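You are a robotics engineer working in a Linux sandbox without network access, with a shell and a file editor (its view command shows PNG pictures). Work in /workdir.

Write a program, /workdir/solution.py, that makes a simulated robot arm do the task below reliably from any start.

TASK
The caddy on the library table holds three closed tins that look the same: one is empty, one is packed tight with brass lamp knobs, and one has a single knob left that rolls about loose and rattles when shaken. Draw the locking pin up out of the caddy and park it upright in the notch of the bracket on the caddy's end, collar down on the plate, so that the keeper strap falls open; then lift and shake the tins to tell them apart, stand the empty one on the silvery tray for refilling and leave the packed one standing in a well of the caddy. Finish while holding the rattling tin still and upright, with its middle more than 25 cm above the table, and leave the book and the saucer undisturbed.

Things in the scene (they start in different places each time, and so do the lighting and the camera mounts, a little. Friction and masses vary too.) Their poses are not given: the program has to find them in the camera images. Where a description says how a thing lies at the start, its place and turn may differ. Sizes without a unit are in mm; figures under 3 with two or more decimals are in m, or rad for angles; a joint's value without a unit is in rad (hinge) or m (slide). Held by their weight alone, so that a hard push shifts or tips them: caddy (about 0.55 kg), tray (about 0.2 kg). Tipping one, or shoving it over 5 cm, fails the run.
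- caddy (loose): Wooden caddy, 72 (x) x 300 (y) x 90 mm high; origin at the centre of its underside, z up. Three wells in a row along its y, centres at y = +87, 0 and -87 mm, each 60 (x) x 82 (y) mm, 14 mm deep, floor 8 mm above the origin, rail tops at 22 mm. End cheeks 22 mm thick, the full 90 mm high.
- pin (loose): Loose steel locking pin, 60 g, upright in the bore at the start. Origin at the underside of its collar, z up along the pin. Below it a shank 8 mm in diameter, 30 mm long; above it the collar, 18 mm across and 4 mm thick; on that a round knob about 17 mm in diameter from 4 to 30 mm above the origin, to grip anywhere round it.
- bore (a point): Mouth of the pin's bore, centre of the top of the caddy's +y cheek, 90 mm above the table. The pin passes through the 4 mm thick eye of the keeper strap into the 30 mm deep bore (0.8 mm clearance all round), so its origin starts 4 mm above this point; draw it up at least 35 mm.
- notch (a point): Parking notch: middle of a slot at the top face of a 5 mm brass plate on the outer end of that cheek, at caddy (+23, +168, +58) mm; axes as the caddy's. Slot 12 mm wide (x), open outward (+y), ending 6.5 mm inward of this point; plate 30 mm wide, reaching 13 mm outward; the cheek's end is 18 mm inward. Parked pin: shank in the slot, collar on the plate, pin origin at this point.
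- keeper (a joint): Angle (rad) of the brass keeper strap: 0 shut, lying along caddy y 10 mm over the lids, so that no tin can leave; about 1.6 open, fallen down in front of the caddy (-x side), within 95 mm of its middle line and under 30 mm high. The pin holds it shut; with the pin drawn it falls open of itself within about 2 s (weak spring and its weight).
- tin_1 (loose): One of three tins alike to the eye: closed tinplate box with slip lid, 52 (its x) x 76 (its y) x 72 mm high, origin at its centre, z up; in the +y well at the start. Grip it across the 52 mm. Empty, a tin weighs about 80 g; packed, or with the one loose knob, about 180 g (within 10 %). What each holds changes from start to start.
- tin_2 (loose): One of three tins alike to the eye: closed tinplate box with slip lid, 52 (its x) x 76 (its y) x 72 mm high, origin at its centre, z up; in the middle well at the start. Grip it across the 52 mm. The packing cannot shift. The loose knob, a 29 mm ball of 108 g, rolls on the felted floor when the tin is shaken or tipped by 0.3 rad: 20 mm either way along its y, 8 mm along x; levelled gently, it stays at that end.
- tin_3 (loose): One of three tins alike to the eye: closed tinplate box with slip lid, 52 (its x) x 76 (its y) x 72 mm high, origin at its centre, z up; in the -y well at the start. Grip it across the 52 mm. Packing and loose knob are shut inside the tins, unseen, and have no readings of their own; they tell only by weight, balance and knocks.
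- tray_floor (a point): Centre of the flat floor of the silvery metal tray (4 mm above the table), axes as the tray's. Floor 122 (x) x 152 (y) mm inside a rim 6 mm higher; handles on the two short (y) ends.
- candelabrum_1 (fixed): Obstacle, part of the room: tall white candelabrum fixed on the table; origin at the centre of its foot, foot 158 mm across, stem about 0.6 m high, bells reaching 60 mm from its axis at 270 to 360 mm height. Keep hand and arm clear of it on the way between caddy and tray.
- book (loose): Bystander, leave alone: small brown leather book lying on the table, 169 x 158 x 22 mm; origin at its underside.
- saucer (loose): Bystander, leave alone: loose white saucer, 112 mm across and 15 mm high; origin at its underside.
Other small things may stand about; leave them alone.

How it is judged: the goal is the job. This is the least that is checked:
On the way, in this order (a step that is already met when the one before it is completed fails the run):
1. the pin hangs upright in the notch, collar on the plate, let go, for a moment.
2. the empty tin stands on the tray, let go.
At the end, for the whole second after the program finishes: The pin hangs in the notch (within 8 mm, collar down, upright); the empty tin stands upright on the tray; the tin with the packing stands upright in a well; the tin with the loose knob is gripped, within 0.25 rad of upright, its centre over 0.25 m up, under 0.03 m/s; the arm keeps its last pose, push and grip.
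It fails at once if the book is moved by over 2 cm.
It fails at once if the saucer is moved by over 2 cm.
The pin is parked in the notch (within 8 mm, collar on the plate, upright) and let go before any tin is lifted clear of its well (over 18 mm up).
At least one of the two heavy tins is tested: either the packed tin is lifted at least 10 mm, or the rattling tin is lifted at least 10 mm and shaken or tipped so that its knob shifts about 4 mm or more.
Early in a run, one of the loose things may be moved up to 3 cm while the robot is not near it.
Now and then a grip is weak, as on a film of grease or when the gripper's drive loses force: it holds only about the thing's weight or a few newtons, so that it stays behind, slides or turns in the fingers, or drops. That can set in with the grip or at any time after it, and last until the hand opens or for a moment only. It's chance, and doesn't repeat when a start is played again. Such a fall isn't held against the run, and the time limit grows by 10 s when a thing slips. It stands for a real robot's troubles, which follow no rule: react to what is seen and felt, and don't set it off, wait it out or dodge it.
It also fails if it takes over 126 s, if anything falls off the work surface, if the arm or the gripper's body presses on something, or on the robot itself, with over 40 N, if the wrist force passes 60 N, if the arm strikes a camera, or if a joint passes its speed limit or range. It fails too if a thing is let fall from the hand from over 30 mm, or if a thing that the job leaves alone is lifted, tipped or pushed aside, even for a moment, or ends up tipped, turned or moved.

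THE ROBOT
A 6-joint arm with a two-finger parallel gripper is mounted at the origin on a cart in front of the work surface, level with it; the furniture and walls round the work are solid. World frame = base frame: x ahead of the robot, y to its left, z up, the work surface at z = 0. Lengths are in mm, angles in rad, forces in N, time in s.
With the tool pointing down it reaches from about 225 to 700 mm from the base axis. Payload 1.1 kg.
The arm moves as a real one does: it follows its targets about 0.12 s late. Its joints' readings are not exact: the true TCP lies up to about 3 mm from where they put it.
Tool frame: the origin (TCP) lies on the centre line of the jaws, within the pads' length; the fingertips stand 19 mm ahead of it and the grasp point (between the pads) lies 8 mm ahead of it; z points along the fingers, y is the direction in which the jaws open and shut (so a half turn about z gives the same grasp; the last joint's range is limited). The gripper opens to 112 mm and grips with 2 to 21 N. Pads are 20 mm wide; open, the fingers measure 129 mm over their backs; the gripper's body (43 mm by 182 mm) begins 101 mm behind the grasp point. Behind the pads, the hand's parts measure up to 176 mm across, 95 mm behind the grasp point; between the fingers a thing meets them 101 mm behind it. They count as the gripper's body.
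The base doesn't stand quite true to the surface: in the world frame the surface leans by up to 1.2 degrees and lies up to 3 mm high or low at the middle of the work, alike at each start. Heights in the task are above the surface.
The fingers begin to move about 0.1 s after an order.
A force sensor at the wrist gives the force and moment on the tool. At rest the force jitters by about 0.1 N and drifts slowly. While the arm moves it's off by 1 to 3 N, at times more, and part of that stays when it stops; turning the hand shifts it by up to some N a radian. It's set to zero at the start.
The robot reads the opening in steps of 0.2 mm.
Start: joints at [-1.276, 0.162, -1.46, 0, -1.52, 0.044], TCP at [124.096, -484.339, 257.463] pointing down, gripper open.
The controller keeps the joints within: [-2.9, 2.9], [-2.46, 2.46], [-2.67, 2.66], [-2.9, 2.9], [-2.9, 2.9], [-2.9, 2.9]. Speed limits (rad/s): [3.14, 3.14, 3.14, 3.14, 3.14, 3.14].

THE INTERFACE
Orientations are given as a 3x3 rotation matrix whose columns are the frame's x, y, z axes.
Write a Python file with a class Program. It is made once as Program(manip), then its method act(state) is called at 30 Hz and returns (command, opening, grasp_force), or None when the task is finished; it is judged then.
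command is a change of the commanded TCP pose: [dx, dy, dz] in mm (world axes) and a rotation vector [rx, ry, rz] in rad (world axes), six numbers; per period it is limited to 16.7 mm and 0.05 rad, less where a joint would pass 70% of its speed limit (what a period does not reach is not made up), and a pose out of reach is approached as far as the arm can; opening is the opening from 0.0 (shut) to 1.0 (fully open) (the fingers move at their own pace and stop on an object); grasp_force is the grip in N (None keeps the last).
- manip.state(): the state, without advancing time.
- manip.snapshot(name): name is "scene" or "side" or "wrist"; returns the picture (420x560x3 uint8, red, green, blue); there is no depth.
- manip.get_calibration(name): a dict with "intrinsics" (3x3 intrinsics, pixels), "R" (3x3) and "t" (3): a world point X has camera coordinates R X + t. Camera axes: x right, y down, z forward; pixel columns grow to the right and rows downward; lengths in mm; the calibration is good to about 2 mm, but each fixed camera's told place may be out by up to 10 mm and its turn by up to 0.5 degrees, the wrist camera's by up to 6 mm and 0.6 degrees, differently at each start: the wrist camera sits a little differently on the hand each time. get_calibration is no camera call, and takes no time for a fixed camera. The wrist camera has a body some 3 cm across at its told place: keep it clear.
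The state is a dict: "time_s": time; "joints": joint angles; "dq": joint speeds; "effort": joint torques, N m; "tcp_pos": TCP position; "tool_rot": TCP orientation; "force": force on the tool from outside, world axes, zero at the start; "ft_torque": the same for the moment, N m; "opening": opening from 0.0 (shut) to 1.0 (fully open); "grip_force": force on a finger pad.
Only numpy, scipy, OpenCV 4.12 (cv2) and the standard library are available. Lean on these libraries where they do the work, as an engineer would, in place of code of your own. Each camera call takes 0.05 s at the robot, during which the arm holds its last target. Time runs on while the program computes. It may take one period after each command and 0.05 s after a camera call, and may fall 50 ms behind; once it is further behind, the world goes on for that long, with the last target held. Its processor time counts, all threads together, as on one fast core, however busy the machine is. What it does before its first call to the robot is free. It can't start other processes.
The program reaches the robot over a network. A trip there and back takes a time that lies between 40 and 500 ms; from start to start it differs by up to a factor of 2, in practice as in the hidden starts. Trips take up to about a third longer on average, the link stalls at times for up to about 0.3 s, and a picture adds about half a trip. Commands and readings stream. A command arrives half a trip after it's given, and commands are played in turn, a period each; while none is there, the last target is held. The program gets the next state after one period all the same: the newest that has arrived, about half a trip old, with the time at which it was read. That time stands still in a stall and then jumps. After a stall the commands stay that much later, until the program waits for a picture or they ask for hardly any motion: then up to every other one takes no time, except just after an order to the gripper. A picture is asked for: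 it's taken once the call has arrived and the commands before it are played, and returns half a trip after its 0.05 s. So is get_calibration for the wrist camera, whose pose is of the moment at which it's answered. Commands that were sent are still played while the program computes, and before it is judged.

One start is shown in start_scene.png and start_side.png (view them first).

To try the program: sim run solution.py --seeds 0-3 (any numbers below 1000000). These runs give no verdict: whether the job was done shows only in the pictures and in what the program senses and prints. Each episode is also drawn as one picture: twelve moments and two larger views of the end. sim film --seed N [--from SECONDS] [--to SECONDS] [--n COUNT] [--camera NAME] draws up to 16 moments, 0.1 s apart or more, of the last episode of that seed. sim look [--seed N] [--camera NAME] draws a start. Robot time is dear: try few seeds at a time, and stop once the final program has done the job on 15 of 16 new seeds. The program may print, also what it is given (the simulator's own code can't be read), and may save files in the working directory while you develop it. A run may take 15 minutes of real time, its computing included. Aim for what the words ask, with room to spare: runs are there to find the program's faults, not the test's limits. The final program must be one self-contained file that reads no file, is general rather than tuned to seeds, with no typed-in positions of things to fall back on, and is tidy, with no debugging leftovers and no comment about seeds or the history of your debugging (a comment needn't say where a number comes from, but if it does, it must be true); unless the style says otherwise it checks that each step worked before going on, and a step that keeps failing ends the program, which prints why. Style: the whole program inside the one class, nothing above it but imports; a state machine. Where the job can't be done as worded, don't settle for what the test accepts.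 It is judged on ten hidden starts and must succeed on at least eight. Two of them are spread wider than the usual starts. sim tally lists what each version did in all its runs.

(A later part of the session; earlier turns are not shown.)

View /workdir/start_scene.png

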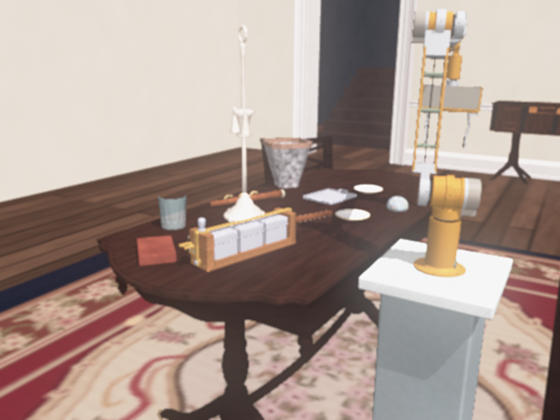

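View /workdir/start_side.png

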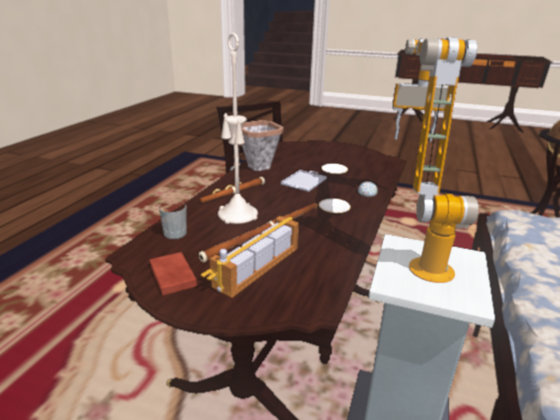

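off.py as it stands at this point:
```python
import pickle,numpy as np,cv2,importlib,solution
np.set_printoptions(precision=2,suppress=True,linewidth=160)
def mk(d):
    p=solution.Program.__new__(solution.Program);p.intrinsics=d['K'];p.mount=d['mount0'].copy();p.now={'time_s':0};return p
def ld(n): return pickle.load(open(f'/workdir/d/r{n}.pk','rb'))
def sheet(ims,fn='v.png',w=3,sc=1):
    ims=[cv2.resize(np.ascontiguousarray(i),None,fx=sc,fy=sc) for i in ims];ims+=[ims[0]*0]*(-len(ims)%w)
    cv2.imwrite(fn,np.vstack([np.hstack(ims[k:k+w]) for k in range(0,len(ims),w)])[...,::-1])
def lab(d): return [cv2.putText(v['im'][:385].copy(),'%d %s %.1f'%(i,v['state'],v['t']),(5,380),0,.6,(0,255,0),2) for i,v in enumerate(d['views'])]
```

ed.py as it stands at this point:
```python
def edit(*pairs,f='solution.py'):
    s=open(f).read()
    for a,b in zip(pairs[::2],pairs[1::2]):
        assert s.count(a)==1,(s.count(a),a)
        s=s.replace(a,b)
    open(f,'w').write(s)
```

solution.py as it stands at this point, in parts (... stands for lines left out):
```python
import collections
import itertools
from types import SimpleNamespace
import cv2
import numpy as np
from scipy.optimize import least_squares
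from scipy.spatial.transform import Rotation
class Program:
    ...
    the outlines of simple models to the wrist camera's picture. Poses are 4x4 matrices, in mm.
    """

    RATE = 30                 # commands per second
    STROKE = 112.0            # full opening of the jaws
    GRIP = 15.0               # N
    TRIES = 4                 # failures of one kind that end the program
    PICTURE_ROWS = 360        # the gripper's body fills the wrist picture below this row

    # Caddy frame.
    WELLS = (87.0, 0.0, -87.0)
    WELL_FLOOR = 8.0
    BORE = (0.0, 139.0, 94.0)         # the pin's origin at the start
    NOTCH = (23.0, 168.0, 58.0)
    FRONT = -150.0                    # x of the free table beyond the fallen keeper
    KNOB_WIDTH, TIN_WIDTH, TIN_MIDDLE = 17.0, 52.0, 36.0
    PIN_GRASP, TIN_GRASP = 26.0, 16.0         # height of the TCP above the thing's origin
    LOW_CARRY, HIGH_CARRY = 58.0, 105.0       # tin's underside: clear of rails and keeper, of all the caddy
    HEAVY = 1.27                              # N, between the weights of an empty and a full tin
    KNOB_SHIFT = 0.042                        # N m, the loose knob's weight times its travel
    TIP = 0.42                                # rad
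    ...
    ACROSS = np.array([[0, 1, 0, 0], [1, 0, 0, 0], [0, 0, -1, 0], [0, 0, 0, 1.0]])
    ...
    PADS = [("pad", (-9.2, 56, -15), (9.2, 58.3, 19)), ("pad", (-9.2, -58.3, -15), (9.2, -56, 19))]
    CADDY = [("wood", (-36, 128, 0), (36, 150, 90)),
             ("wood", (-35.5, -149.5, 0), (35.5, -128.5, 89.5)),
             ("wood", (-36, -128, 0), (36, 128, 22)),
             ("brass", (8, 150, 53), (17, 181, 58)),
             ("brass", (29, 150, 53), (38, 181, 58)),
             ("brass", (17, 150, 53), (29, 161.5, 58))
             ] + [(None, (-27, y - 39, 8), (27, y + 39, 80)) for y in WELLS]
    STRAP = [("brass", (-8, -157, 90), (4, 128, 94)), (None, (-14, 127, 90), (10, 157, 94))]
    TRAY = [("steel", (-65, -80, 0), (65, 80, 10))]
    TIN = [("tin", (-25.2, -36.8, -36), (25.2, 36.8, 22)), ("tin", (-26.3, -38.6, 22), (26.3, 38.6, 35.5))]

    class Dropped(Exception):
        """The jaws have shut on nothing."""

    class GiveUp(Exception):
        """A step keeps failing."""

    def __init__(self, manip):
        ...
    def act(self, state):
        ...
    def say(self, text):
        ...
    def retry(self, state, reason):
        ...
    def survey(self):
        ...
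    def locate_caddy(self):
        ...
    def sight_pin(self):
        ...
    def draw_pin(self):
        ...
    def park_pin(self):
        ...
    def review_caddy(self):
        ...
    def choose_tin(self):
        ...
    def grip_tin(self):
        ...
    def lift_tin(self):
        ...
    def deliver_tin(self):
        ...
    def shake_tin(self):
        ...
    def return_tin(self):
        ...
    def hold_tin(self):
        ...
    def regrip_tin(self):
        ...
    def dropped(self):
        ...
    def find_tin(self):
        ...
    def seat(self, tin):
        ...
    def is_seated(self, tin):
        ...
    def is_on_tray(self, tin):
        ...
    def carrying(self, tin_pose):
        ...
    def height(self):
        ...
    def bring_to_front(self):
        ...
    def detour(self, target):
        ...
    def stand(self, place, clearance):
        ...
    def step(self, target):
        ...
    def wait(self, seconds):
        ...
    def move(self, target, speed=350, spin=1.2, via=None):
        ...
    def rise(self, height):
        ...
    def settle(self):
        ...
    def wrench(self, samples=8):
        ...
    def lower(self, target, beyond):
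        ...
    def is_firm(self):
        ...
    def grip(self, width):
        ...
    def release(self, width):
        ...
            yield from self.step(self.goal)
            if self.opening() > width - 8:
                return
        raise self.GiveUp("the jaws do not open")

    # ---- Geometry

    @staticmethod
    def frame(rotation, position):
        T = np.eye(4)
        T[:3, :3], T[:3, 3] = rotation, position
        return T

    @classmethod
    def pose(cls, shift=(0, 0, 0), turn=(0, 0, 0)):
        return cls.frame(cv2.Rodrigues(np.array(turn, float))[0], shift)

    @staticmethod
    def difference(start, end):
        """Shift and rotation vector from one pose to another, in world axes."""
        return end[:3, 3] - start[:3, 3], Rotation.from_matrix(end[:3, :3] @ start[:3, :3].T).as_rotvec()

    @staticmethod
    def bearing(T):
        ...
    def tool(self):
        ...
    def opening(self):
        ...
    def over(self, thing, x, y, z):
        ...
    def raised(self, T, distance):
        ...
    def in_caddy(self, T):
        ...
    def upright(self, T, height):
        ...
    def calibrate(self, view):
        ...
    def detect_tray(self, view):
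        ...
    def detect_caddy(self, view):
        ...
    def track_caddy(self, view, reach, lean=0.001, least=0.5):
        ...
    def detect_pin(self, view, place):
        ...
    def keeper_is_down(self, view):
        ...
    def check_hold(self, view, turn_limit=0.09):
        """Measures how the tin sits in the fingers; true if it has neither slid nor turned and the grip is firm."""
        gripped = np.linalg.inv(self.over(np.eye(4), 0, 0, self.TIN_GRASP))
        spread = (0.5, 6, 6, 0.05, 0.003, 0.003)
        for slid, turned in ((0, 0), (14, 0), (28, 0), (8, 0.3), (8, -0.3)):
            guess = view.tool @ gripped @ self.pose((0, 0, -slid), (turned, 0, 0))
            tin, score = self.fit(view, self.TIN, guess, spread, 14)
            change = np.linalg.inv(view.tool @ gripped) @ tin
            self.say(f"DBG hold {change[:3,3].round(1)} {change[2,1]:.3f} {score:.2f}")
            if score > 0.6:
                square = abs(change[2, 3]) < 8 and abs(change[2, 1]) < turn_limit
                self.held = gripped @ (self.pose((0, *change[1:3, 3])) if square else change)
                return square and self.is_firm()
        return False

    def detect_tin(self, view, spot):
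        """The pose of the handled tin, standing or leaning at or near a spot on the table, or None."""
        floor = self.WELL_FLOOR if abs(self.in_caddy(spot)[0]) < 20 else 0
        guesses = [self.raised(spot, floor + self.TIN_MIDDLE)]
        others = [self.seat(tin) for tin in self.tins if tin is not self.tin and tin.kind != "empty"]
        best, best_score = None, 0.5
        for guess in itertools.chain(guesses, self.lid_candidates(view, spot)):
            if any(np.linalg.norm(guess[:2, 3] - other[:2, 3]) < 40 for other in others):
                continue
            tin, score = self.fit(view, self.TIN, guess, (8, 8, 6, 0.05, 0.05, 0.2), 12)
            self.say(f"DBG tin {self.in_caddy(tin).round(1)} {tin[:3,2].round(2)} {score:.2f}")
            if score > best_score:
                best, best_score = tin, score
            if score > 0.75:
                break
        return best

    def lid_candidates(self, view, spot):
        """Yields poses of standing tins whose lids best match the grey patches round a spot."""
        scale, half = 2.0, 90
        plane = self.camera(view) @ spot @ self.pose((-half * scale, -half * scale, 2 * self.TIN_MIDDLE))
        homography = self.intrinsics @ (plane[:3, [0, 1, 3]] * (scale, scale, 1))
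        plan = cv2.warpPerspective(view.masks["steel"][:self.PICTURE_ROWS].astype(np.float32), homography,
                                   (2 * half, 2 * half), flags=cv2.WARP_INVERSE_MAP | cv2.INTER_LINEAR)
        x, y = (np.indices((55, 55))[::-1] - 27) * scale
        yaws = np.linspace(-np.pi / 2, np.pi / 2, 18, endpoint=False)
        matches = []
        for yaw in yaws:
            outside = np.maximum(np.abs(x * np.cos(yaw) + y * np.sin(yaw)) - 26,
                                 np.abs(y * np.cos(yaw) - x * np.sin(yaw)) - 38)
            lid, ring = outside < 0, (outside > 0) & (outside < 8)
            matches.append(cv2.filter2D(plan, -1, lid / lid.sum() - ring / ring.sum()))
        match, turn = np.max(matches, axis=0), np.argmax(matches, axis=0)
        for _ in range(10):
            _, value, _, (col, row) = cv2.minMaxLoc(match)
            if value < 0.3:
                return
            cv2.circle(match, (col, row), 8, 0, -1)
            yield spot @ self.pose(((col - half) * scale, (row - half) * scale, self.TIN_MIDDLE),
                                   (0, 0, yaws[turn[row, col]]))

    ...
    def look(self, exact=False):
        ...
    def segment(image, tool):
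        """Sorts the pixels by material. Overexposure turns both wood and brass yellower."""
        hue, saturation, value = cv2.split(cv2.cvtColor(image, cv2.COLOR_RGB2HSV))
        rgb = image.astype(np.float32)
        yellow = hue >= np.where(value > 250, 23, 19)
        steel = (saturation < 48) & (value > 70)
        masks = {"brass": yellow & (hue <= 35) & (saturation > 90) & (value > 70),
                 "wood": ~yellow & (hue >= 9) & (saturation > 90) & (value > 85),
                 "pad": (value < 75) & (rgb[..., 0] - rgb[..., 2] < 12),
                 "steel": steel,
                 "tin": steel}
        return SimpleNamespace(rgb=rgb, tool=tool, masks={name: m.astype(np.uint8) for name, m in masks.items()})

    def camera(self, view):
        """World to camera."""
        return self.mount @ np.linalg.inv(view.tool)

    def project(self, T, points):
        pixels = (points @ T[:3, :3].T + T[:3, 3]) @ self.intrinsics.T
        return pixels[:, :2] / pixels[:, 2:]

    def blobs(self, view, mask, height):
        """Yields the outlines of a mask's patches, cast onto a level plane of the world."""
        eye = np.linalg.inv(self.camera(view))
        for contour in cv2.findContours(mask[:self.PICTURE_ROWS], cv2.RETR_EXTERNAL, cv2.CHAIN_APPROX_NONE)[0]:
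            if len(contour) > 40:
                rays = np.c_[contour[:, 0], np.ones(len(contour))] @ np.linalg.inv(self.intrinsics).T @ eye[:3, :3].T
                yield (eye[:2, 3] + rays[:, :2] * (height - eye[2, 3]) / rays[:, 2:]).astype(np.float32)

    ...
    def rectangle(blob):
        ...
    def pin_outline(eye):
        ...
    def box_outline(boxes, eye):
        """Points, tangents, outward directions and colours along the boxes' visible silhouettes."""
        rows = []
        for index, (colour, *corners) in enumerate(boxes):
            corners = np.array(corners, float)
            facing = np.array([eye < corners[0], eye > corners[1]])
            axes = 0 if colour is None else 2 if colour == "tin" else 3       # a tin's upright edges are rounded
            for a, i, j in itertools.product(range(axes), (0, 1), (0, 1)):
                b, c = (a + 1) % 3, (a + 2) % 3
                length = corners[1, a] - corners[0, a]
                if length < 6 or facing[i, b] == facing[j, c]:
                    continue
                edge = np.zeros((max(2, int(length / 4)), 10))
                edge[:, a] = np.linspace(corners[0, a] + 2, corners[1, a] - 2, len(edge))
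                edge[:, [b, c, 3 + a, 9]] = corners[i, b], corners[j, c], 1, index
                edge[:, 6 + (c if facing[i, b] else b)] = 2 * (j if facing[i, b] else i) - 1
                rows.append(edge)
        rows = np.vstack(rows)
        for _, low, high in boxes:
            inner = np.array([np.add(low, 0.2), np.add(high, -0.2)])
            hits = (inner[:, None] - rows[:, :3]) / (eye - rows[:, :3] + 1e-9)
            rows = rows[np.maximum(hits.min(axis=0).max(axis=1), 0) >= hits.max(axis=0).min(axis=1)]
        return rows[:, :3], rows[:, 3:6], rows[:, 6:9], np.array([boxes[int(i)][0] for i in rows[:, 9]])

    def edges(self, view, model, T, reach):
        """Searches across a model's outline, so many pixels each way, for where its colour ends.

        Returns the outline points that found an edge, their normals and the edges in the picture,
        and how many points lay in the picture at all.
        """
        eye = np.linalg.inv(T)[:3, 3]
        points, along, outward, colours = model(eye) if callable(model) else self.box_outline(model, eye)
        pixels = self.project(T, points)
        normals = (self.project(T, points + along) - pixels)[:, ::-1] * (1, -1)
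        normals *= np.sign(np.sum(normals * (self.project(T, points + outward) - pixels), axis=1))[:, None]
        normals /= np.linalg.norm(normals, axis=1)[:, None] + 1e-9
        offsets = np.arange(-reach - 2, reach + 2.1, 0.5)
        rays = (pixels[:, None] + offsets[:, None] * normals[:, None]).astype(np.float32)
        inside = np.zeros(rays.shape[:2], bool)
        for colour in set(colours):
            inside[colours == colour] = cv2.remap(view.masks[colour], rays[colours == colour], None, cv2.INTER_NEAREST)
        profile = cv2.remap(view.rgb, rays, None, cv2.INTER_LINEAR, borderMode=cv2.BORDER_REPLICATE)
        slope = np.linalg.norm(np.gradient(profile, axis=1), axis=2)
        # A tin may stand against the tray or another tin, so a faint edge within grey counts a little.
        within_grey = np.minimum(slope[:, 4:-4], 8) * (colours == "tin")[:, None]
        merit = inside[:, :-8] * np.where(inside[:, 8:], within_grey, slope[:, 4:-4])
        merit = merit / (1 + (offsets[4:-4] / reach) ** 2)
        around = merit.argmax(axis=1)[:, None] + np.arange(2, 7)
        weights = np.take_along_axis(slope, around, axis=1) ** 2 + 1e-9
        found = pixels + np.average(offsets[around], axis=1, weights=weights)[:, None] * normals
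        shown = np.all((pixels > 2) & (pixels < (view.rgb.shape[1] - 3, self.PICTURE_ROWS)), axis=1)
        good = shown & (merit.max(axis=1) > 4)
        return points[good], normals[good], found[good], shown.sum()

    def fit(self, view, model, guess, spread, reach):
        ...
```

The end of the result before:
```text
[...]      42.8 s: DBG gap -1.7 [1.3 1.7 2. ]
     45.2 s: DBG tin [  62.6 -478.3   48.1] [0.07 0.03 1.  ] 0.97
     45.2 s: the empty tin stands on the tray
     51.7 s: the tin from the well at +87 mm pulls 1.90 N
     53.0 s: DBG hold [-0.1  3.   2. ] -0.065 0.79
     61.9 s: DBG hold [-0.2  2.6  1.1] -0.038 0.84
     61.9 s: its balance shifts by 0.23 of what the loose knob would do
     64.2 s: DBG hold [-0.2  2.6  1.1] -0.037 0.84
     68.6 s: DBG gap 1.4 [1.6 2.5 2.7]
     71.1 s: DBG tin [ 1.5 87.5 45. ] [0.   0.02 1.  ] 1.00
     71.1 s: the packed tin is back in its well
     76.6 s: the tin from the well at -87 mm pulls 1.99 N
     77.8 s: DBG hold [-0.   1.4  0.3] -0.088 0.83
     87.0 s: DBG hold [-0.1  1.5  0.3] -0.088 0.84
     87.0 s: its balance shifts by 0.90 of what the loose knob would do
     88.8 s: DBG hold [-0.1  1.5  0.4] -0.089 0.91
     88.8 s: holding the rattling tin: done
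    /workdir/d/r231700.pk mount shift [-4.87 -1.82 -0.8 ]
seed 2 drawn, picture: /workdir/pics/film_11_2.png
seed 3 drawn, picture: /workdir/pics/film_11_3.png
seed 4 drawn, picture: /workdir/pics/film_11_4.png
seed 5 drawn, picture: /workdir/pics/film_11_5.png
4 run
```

```bash
cd /workdir; cat > hold.py <<'E'
from off import *
import sys
ims=[]
for n in sys.argv[1:]:
  d=ld(n);p=mk(d);V=d['views'];p.now['grip_force']=15;p.say=lambda s:None
  for i,v in enumerate(V):
    if abs(v['opening']-52)<3:
      p.mount=v['mount'];p.caddy=v['caddy'];w=p.segment(v['im'],v['tool']);log=[];f0=type(p).fit
      p.fit=lambda *a,**k:(log.append(f0(p,*a,**k)),log[-1])[1]
      p.held=v['held'];ok=p.check_hold(w);T,s=log[-1];G=v['tool']@np.linalg.inv(p.pose((0,0,16))@p.ACROSS);D=np.linalg.inv(G)@T
      print(n,i,v['state'],D[:3,3],round(D[2,1],3),round(s,2),ok)
      C=p.camera(w)@T;pts,nn,f,_=p.edges(w,p.TIN,C,2);im=cv2.resize(v['im'],None,fx=2.5,fy=2.5)
      for q in p.project(C,p.box_outline(p.TIN,np.linalg.inv(C)[:3,3])[0]): cv2.circle(im,tuple((q*2.5+.75).round().astype(int)),2,(255,0,255),-1)
      for q in f: cv2.circle(im,tuple((q*2.5+.75).round().astype(int)),1,(0,255,0),-1)
      ims.append(cv2.putText(im[430:950,380:810].copy(),'%s %d %.3f'%(n,i,D[2,1]),(5,20),0,.6,(0,255,0),2))
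sheet(ims[:12],w=4)
E
python3 hold.py 231700 231787
```

View /workdir/v.png

View /workdir/pics/film_11_5.png

```text
231700 7 lift_tin [-0.1   2.83  2.01] -0.08 0.86 True
231700 8 deliver_tin [ 0.07 -2.88 -5.21] -0.111 0.83 False
231700 11 lift_tin [-0.14  3.04  2.05] -0.065 0.79 True
231700 12 shake_tin [-0.18  2.6   1.11] -0.038 0.84 True
231700 13 return_tin [-0.18  2.59  1.1 ] -0.037 0.84 True
231700 16 lift_tin [-0.03  1.43  0.31] -0.088 0.83 True
231700 17 shake_tin [-0.05  1.45  0.31] -0.088 0.84 True
231700 18 hold_tin [-0.06  1.5   0.36] -0.089 0.91 True
231787 7 lift_tin [-0.03  3.3   3.99] -0.087 0.83 True
231787 8 deliver_tin [-0.04  3.38  4.15] -0.092 0.8 False
231787 11 lift_tin [-0.12  1.69  1.13] -0.018 0.97 True
231787 12 shake_tin [-0.16  1.64  1.04] -0.016 0.99 True
231787 13 return_tin [-0.17  1.65  0.98] -0.015 0.99 True
231787 16 lift_tin [0.06 1.64 1.35] -0.055 0.83 True
231787 17 shake_tin [-0.07  1.44  1.06] -0.05 0.83 True
231787 18 hold_tin [-0.05  1.71  1.4 ] -0.056 0.83 True
```

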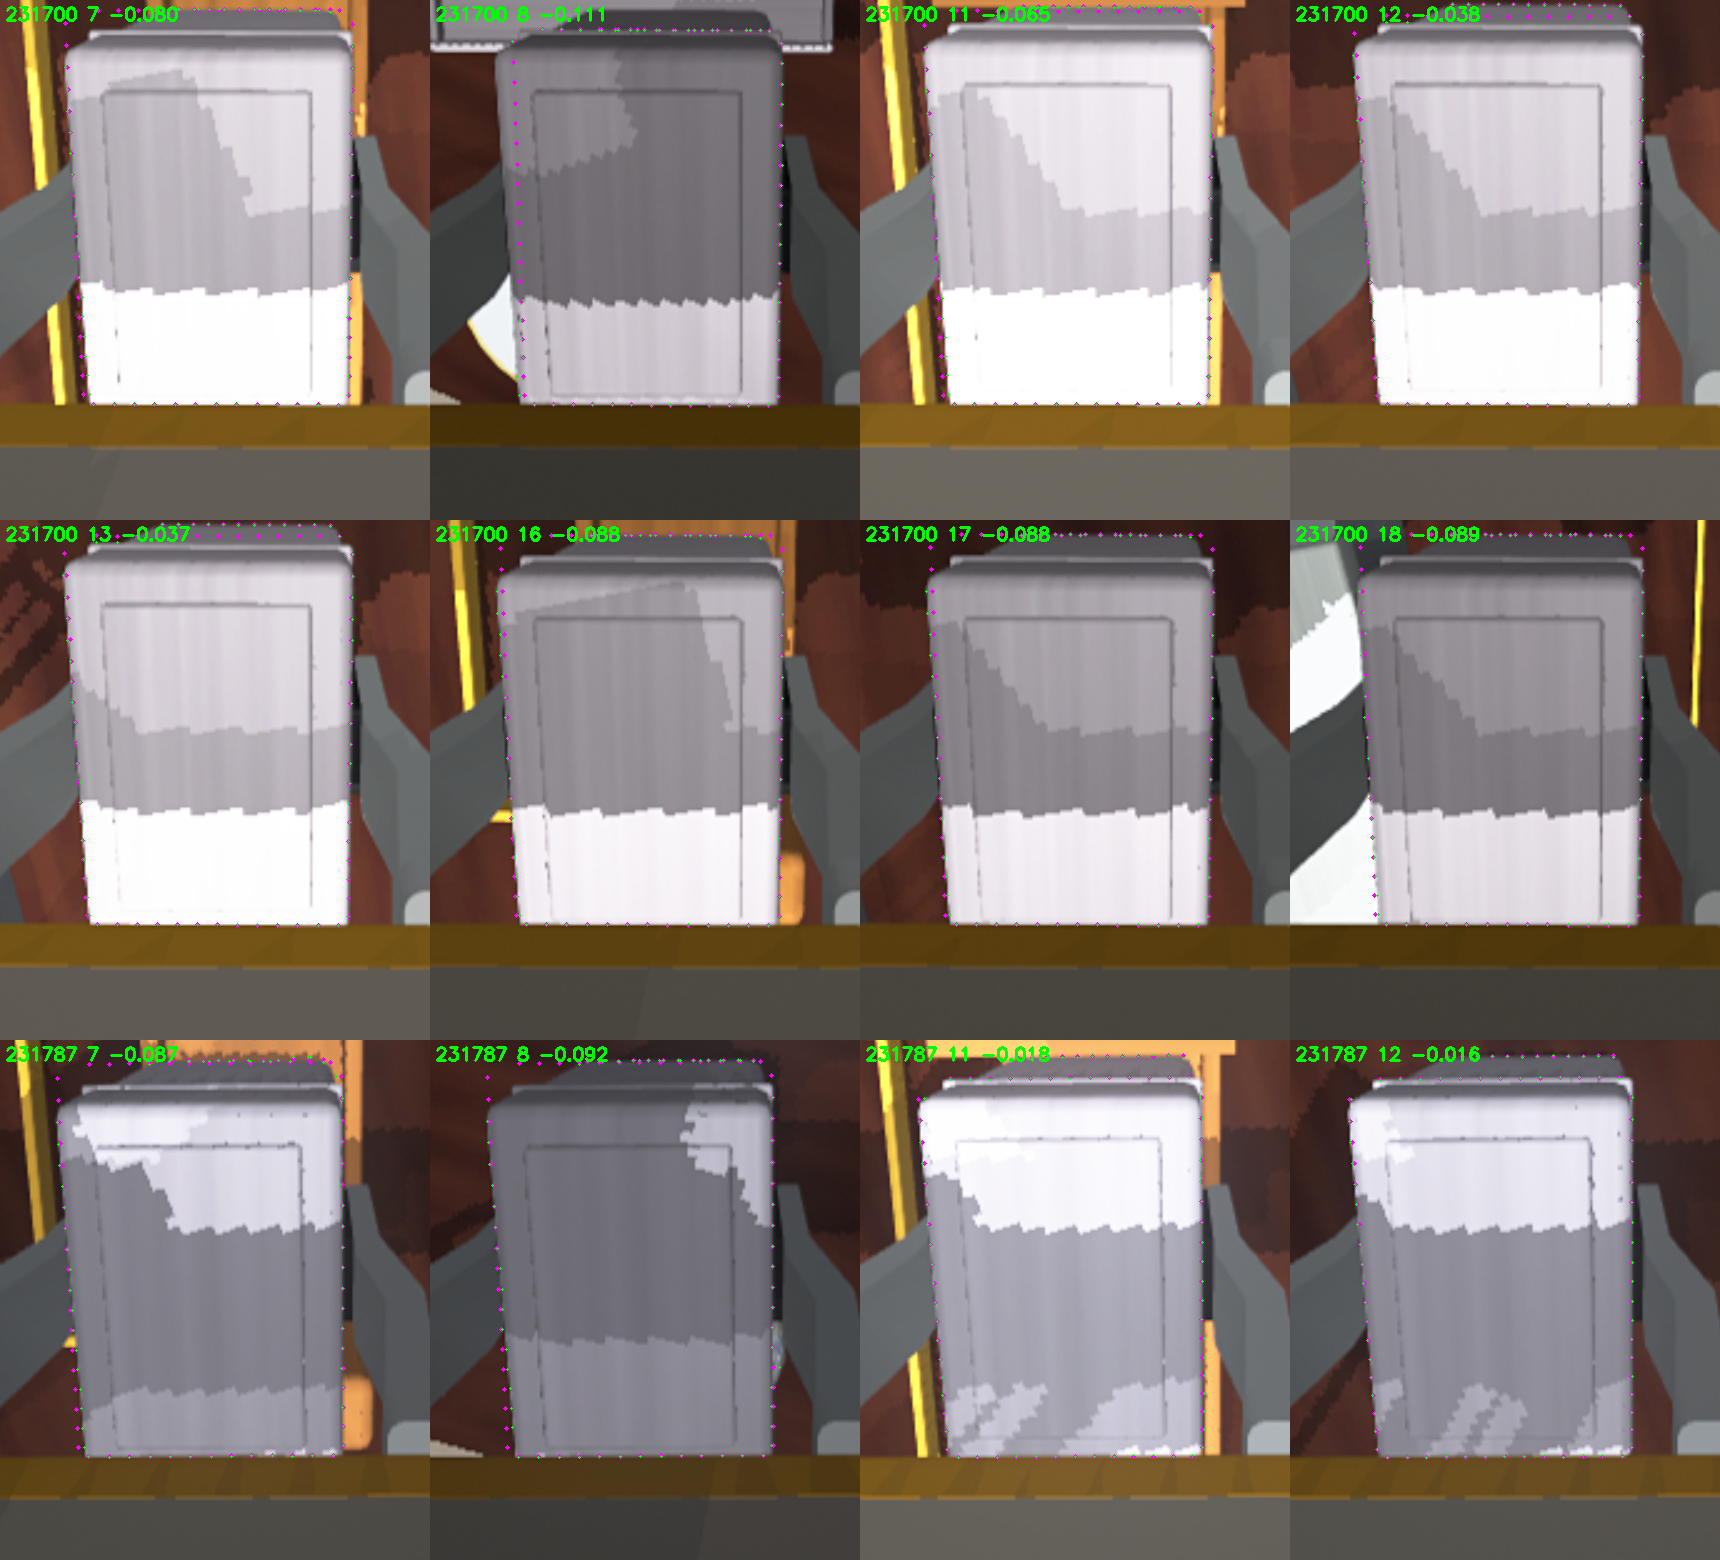

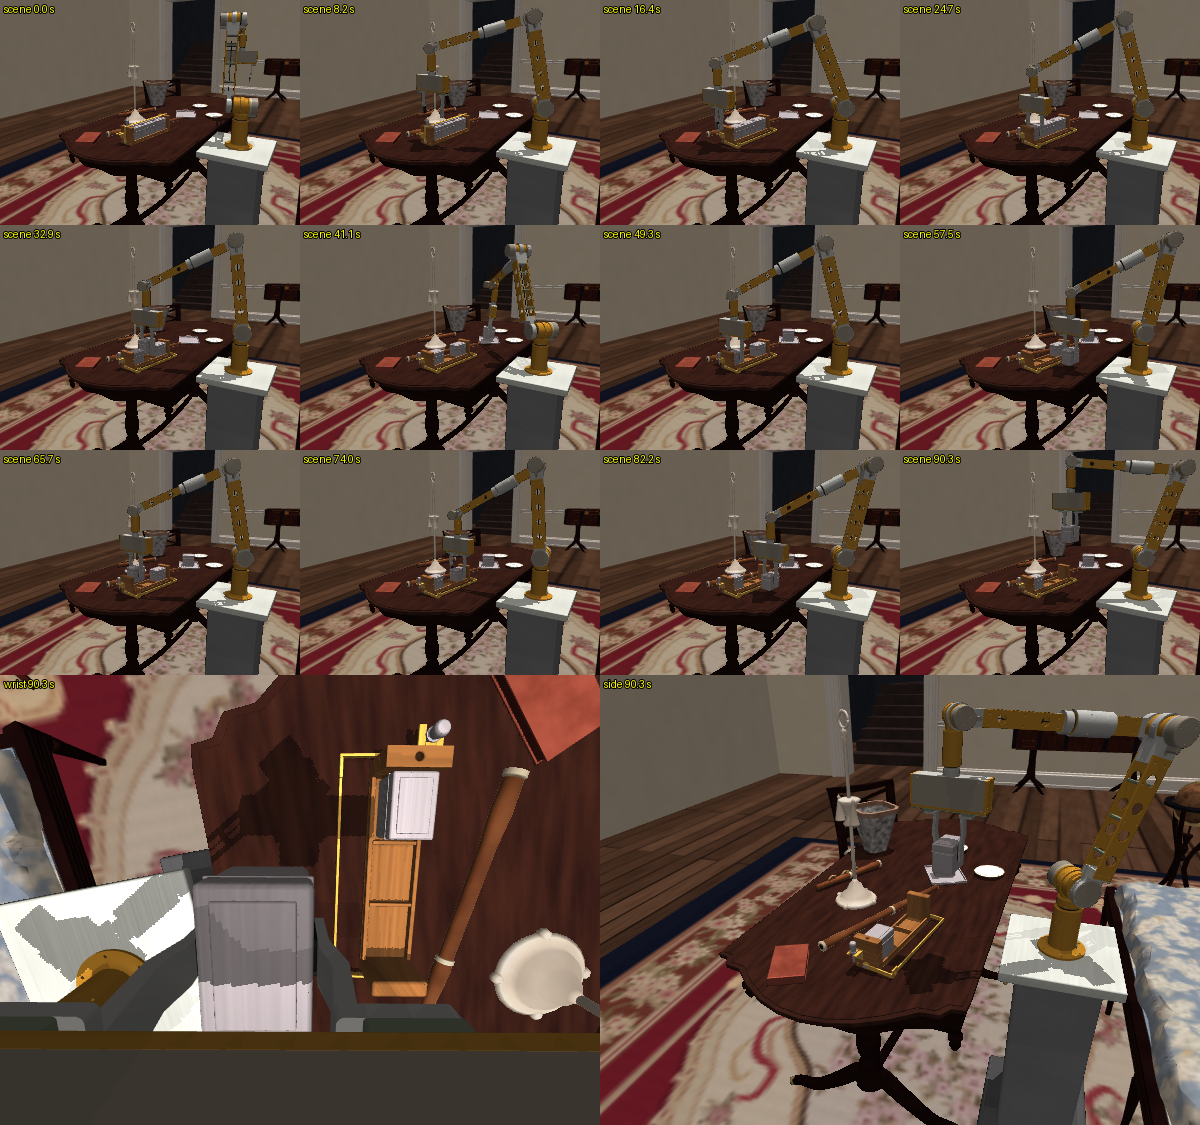

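```bash
cd /workdir; python3 - <<'E'
from off import *
from scipy.optimize import least_squares
D=[]
for n in (229690,229495,231661,231758,231787,231700):
  d=ld(n);p=mk(d);v=d['views'][2];hsv=cv2.cvtColor(v['im'],cv2.COLOR_RGB2HSV);m=((hsv[...,1]>150)&(hsv[...,0]>14)&(hsv[...,0]<30)).mean(1)
  D.append((v['mount'],np.argmax(m>.5)))
f=lambda x:np.array([p.project(M,np.array([[x[0],20,x[1]]]))[0,1]-r for M,r in D])
r=least_squares(f,[21.5,-93]);print(r.x,f(r.x),[x[1] for x in D],f([21.5,-93]))
E
python3 - <<'E'
from ed import edit
edit('''    TIN = [("tin", (-25.2, -36.8, -36), (25.2, 36.8, 22)), ("tin", (-26.3, -38.6, 22), (26.3, 38.6, 35.5))]
''','''    TIN = [("tin", (-26.3, -38.6, -36), (26.3, 38.6, 35.5))]
''',
'''            axes = 0 if colour is None else 2 if colour == "tin" else 3       # a tin's upright edges are rounded
            for a, i, j in itertools.product(range(axes), (0, 1), (0, 1)):''','''            for a, i, j in itertools.product(range(3), (0, 1), (0, 1)):''',
'if length < 6 or facing','if colour is None or length < 6 or facing',
'''    @staticmethod
    def box_outline''','''    def tin_outline(self, eye):
        """The same for a tin, whose upright edges are rounded and whose foot is smaller than its lid."""
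        points, along, outward, colours = self.box_outline(self.TIN, eye)
        points[points[:, 2] < 0] *= (0.955, 0.955, 1)
        level = along[:, 2] == 0
        return points[level], along[level], outward[level], colours[level]

    @staticmethod
    def box_outline''',
'self.fit(view, self.TIN, guess, spread, 14)','self.fit(view, self.tin_outline, guess, spread, 14)',
'self.fit(view, self.TIN, guess, (8','self.fit(view, self.tin_outline, guess, (8',
'(saturation < 48) & (value > 70)','(saturation < 48) & (value > 45)')
E
```

```text
[ 19.13 -96.78] [ 0.76  0.06 -1.59  0.38  1.47 -1.09] [np.int64(377), np.int64(371), np.int64(373), np.int64(366), np.int64(338), np.int64(334)] [-21.59 -21.68 -22.55 -21.92 -17.53 -20.51]
```

```bash
cd /workdir; python3 - <<'E'
from ed import edit
edit('''    PICTURE_ROWS = 360        # the gripper's body fills the wrist picture below this row
''','''    BODY_EDGE = np.array([[19.5, 20.0, -97.0]])       # tool frame: where the gripper's body cuts off the wrist picture
''',
'view.masks["steel"][:self.PICTURE_ROWS]','view.masks["steel"][:self.clear_rows()]',
'mask[:self.PICTURE_ROWS]','mask[:self.clear_rows()]','self.PICTURE_ROWS)), axis=1)','self.clear_rows())), axis=1)',
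'''        good = shown & (merit.max(axis=1) > 4)''','''        good = shown & (merit.max(axis=1) > 4) & (found[:, 1] < self.clear_rows())''',
'''    def blobs(self''','''    def clear_rows(self):
        """How many rows of the picture lie safely above the gripper's body."""
        return int(self.project(self.mount, self.BODY_EDGE)[0, 1]) - 4

    def blobs(self''',
'spread = (0.5, 6, 6, 0.05, 0.003, 0.003)','spread = (0.5, 6, 6, 0.04, 0.003, 0.003)')
E
sed -i 's/p.edges(w,p.TIN,C,2)/p.edges(w,p.tin_outline,C,2)/; s/p.box_outline(p.TIN,np.linalg.inv(C)\[:3,3\])/p.tin_outline(np.linalg.inv(C)[:3,3])/; s/D\[:3,3\],round/D[:3,3],(D@[0,0,-36,1])[1].round(1),round/' hold.py; python3 hold.py 231700 231787 231661 231758 229495 229690
```

View /workdir/v.png

```text
231700 7 lift_tin [-0.13  0.01  1.26] -0.1 -0.003 1.0 True
231700 8 deliver_tin [-0.14  0.18  1.27] -0.1 -0.008 1.0 True
231700 11 lift_tin [-0.19  0.84  1.11] 0.7 -0.005 1.0 True
231700 12 shake_tin [-0.17  1.3   1.19] 1.2 -0.003 1.0 True
231700 13 return_tin [-0.17  1.3   1.2 ] 1.2 -0.003 1.0 True
231700 16 lift_tin [-0.07 -1.29  0.9 ] -1.7 -0.01 1.0 True
231700 17 shake_tin [-0.05 -1.26  0.97] -1.7 -0.011 1.0 True
231700 18 hold_tin [-0.06 -1.23  1.16] -1.6 -0.009 0.98 True
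231787 7 lift_tin [-0.08  0.31  2.97] 0.1 -0.007 0.98 True
231787 8 deliver_tin [-0.11  0.25  2.84] 0.0 -0.006 1.0 True
231787 11 lift_tin [0.03 1.37 1.81] 1.1 -0.008 1.0 True
231787 12 shake_tin [-0.1   1.13  1.49] 1.0 -0.003 1.0 True
231787 13 return_tin [-0.1   1.16  1.45] 1.1 -0.003 1.0 True
231787 16 lift_tin [0.07 0.33 1.51] -0.4 -0.019 0.96 True
231787 17 shake_tin [-0.1   0.12  0.99] -0.4 -0.014 1.0 True
231787 18 hold_tin [-0.08  0.17  1.01] -0.4 -0.014 1.0 True
231661 7 lift_tin [-0.21 -0.5   0.07] -2.1 -0.044 1.0 True
231661 8 deliver_tin [-0.02 -0.12  1.06] -0.0 0.003 0.98 True
231661 11 lift_tin [-0.21  2.41  0.59] 1.9 -0.015 0.97 True
231661 12 shake_tin [-0.1   1.86  1.06] 2.2 0.009 1.0 True
231661 13 return_tin [-0.1   1.87  1.05] 2.2 0.009 1.0 True
231661 16 lift_tin [-0.12  0.21  1.08] 0.5 0.008 1.0 True
231661 17 shake_tin [-0.06  0.32  1.24] 0.6 0.007 1.0 True
231661 18 hold_tin [-0.05  0.51  1.32] 0.6 0.003 1.0 True
231758 7 lift_tin [0.15 0.72 1.32] 0.8 0.001 1.0 True
231758 8 deliver_tin [0.15 0.64 1.25] 0.8 0.006 1.0 True
231758 11 lift_tin [0.08 2.56 1.23] 0.9 -0.047 1.0 True
231758 12 shake_tin [ 0.19  3.93 -0.53] 3.7 -0.006 0.97 True
231758 13 return_tin [ 0.19  3.92 -0.53] 3.7 -0.005 0.97 True
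231758 16 lift_tin [ 0.19 -0.31  1.24] -0.3 -0.001 0.97 True
231758 17 shake_tin [ 0.17 -0.35  1.18] -0.3 0.001 0.98 True
231758 18 hold_tin [ 0.16 -0.28  1.16] -0.3 -0.0 1.0 True
229495 8 lift_tin [0.38 1.2  0.48] 0.3 -0.025 0.95 True
229495 9 deliver_tin [0.31 1.25 0.31] 0.9 -0.011 1.0 True
229495 12 lift_tin [0.37 1.94 0.45] 1.7 -0.006 0.86 True
229495 13 shake_tin [0.27 1.86 0.24] 1.8 -0.003 0.98 True
229495 14 shake_tin [0.27 1.86 0.24] 1.8 -0.003 0.98 True
229495 15 shake_tin [0.26 1.86 0.23] 1.8 -0.003 0.98 True
229495 16 return_tin [0.27 1.87 0.21] 1.8 -0.003 0.98 True
229495 19 lift_tin [0.3  1.6  0.12] 1.3 -0.008 0.98 True
229495 20 shake_tin [ 0.39  1.38 -3.58] 0.8 -0.016 0.98 True
229495 21 return_tin [ 0.39  1.38 -3.56] 0.8 -0.016 0.98 True
229690 10 lift_tin [ 0.13  0.19 -0.16] 0.0 -0.005 1.0 True
229690 11 deliver_tin [ 0.22  0.28 -0.  ] 0.0 -0.007 1.0 True
229690 14 lift_tin [0.08 0.62 0.08] 0.7 0.002 0.94 True
229690 15 shake_tin [0.11 0.56 0.16] 0.7 0.003 0.98 True
229690 16 shake_tin [0.11 0.56 0.16] 0.7 0.003 0.98 True
229690 17 shake_tin [0.11 0.56 0.16] 0.7 0.003 0.98 True
229690 18 return_tin [0.12 0.54 0.12] 0.7 0.003 1.0 True
229690 21 lift_tin [0.13 0.07 0.05] -0.2 -0.007 0.98 True
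229690 22 shake_tin [0.13 0.1  0.09] 0.1 -0.0 0.98 True
229690 23 return_tin [0.14 0.11 0.11] 0.1 0.0 0.97 True
```

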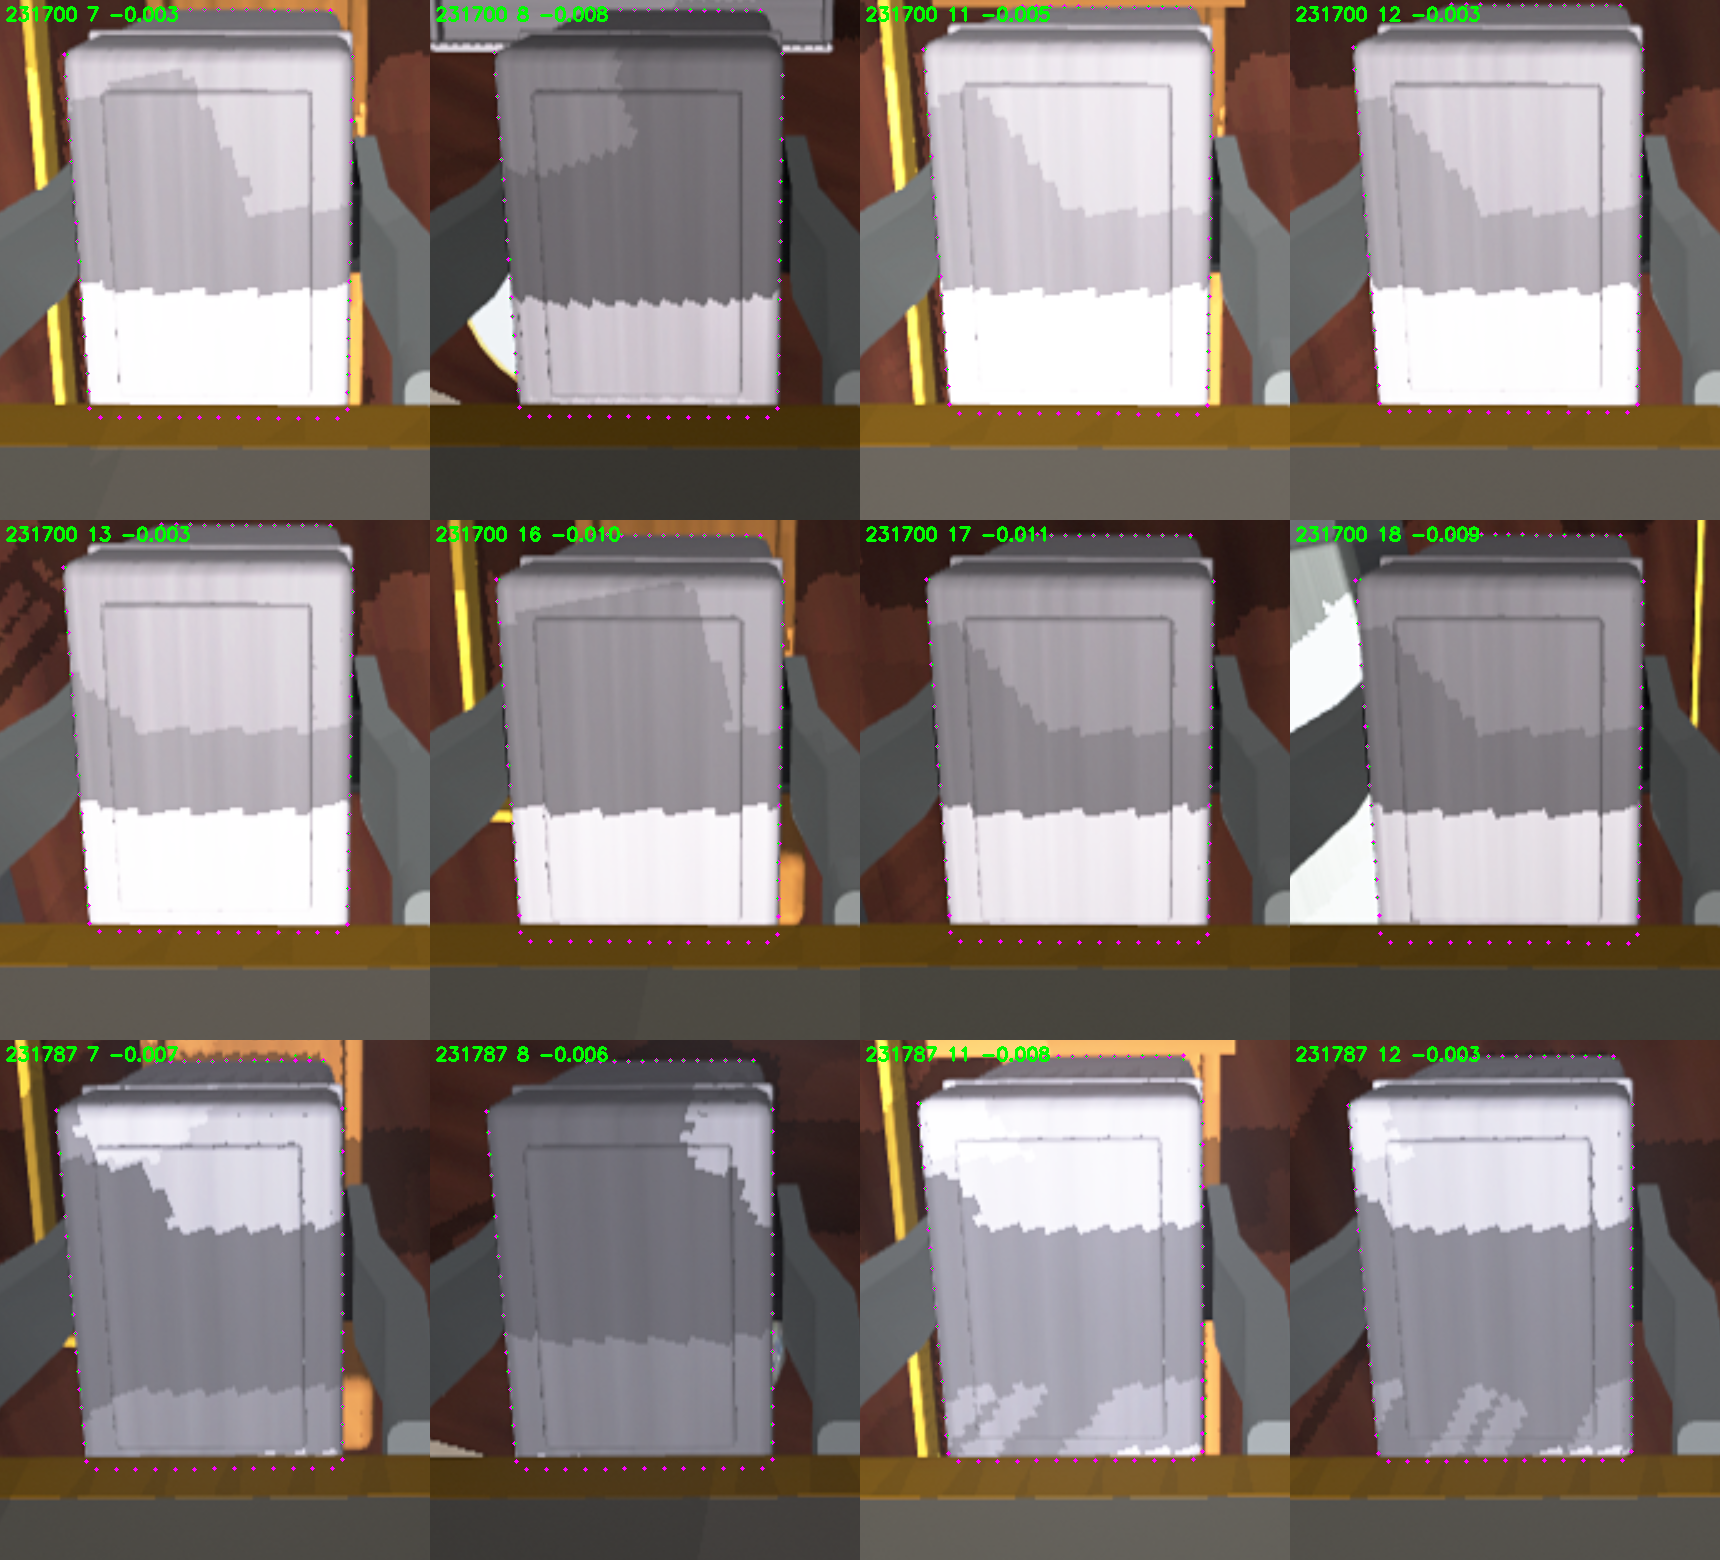

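```bash
cd /workdir; cat > det.py <<'E'
from off import *
import sys
ims=[]
for n in sys.argv[1:]:
  d=ld(n);p=mk(d);V=d['views'];out=[];p.say=lambda s:out.append(s[4:])
  for i,v in enumerate(V):
    if v['state'] in('survey','locate_caddy'):
      w=p.segment(v['im'],v['tool']);p.calibrate(w);c=p.detect_caddy(w);p.detect_tray(w);print(n,i,v['state'],out);out.clear()
      if v['state']=='locate_caddy':
        m=w.masks;ims+=[v['im'],np.dstack([m['wood']|m['brass'],m['brass']|m['steel'],m['steel']])*255]
sheet(ims,w=4,sc=.85)
E
python3 det.py 231700 231787 231661 231758 229495 229690
```

View /workdir/v.png

```text
231700 0 survey ['pads [5.1  1.46 0.89] 0.94', 'caddy? []', 'tray 133 168 [ 437.1 -398.7   -3.7] 0.43 0.96']
231700 1 survey ['pads [-0.06 -0.03  0.07] 0.96', 'caddy? [0.84, 0.65]', 'tray 134 173 [ 434.6 -395.9    4.9] 0.43 0.96']
231700 2 locate_caddy ['pads [-0.08  0.1  -0.17] 0.92', 'caddy? [0.82, 0.7]']
231787 0 survey ['pads [1.8  0.02 2.84] 1.00', 'caddy? []', 'tray 133 168 [ 433.2 -413.8   -5.2] 0.27 0.95']
231787 1 survey ['pads [-0.03  0.    0.07] 1.00', 'caddy? [0.79, 0.67]', 'tray 133 174 [ 430.4 -411.9    3.2] 0.27 0.92']
231787 2 locate_caddy ['pads [-0.04 -0.02  0.02] 1.00', 'caddy? [0.95, 0.76]']
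231661 0 survey ['pads [-3.64  0.95 -0.32] 1.00', 'caddy? []', 'tray 133 169 [ 503.5 -438.6   -5. ] 0.47 0.96']
231661 1 survey ['pads [-0.04  0.   -0.  ] 1.00', 'caddy? [0.65, 0.5]', 'tray 134 177 [ 515.9 -425.1    5.8] 0.47 0.94']
231661 2 locate_caddy ['pads [ 0.07  0.   -0.04] 0.94', 'caddy? [0.9, 0.75]']
231758 0 survey ['pads [ 0.85  0.04 -4.19] 1.00', 'caddy? []', 'tray 134 164 [ 493.2 -371.7   -6.2] 0.06 0.95']
231758 1 survey ['pads [-0.03 -0.01 -0.04] 1.00', 'caddy? [0.92, 0.72]', 'tray 134 171 [ 510.6 -380.8   -2.2] 0.06 0.95']
231758 2 locate_caddy ['pads [-0.04  0.   -0.01] 1.00', 'caddy? [0.87, 0.74]']
229495 0 survey ['pads [-1.84 -4.06 -2.46] 1.00', 'caddy? []', 'tray 137 168 [ 488.6 -425.6   -5.5] 3.06 0.91']
229495 1 survey ['pads [-0.05  0.01 -0.01] 1.00', 'caddy? []', 'tray 137 168 [ 513.5 -440.    -7. ] 3.05 0.95']
229495 2 survey ['pads [ 0.   -0.01 -0.  ] 1.00', 'caddy? [0.91, 0.6]']
229495 3 locate_caddy ['pads [-0.09 -0.04  0.06] 0.83', 'caddy? []']
229690 0 survey ['pads [-2.62  1.59 -3.39] 1.00', 'caddy? []', 'tray 134 166 [ 459.3 -381.3   -4.8] 0.22 0.96']
229690 1 survey ['pads [-0.04  0.03 -0.14] 1.00', 'caddy? [0.94, 0.63]', 'tray 133 171 [ 455.5 -379.5    0.1] 0.23 0.95']
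229690 2 locate_caddy ['pads [-0.07 -0.    0.03] 1.00', 'caddy? [0.97, 0.8]']
```

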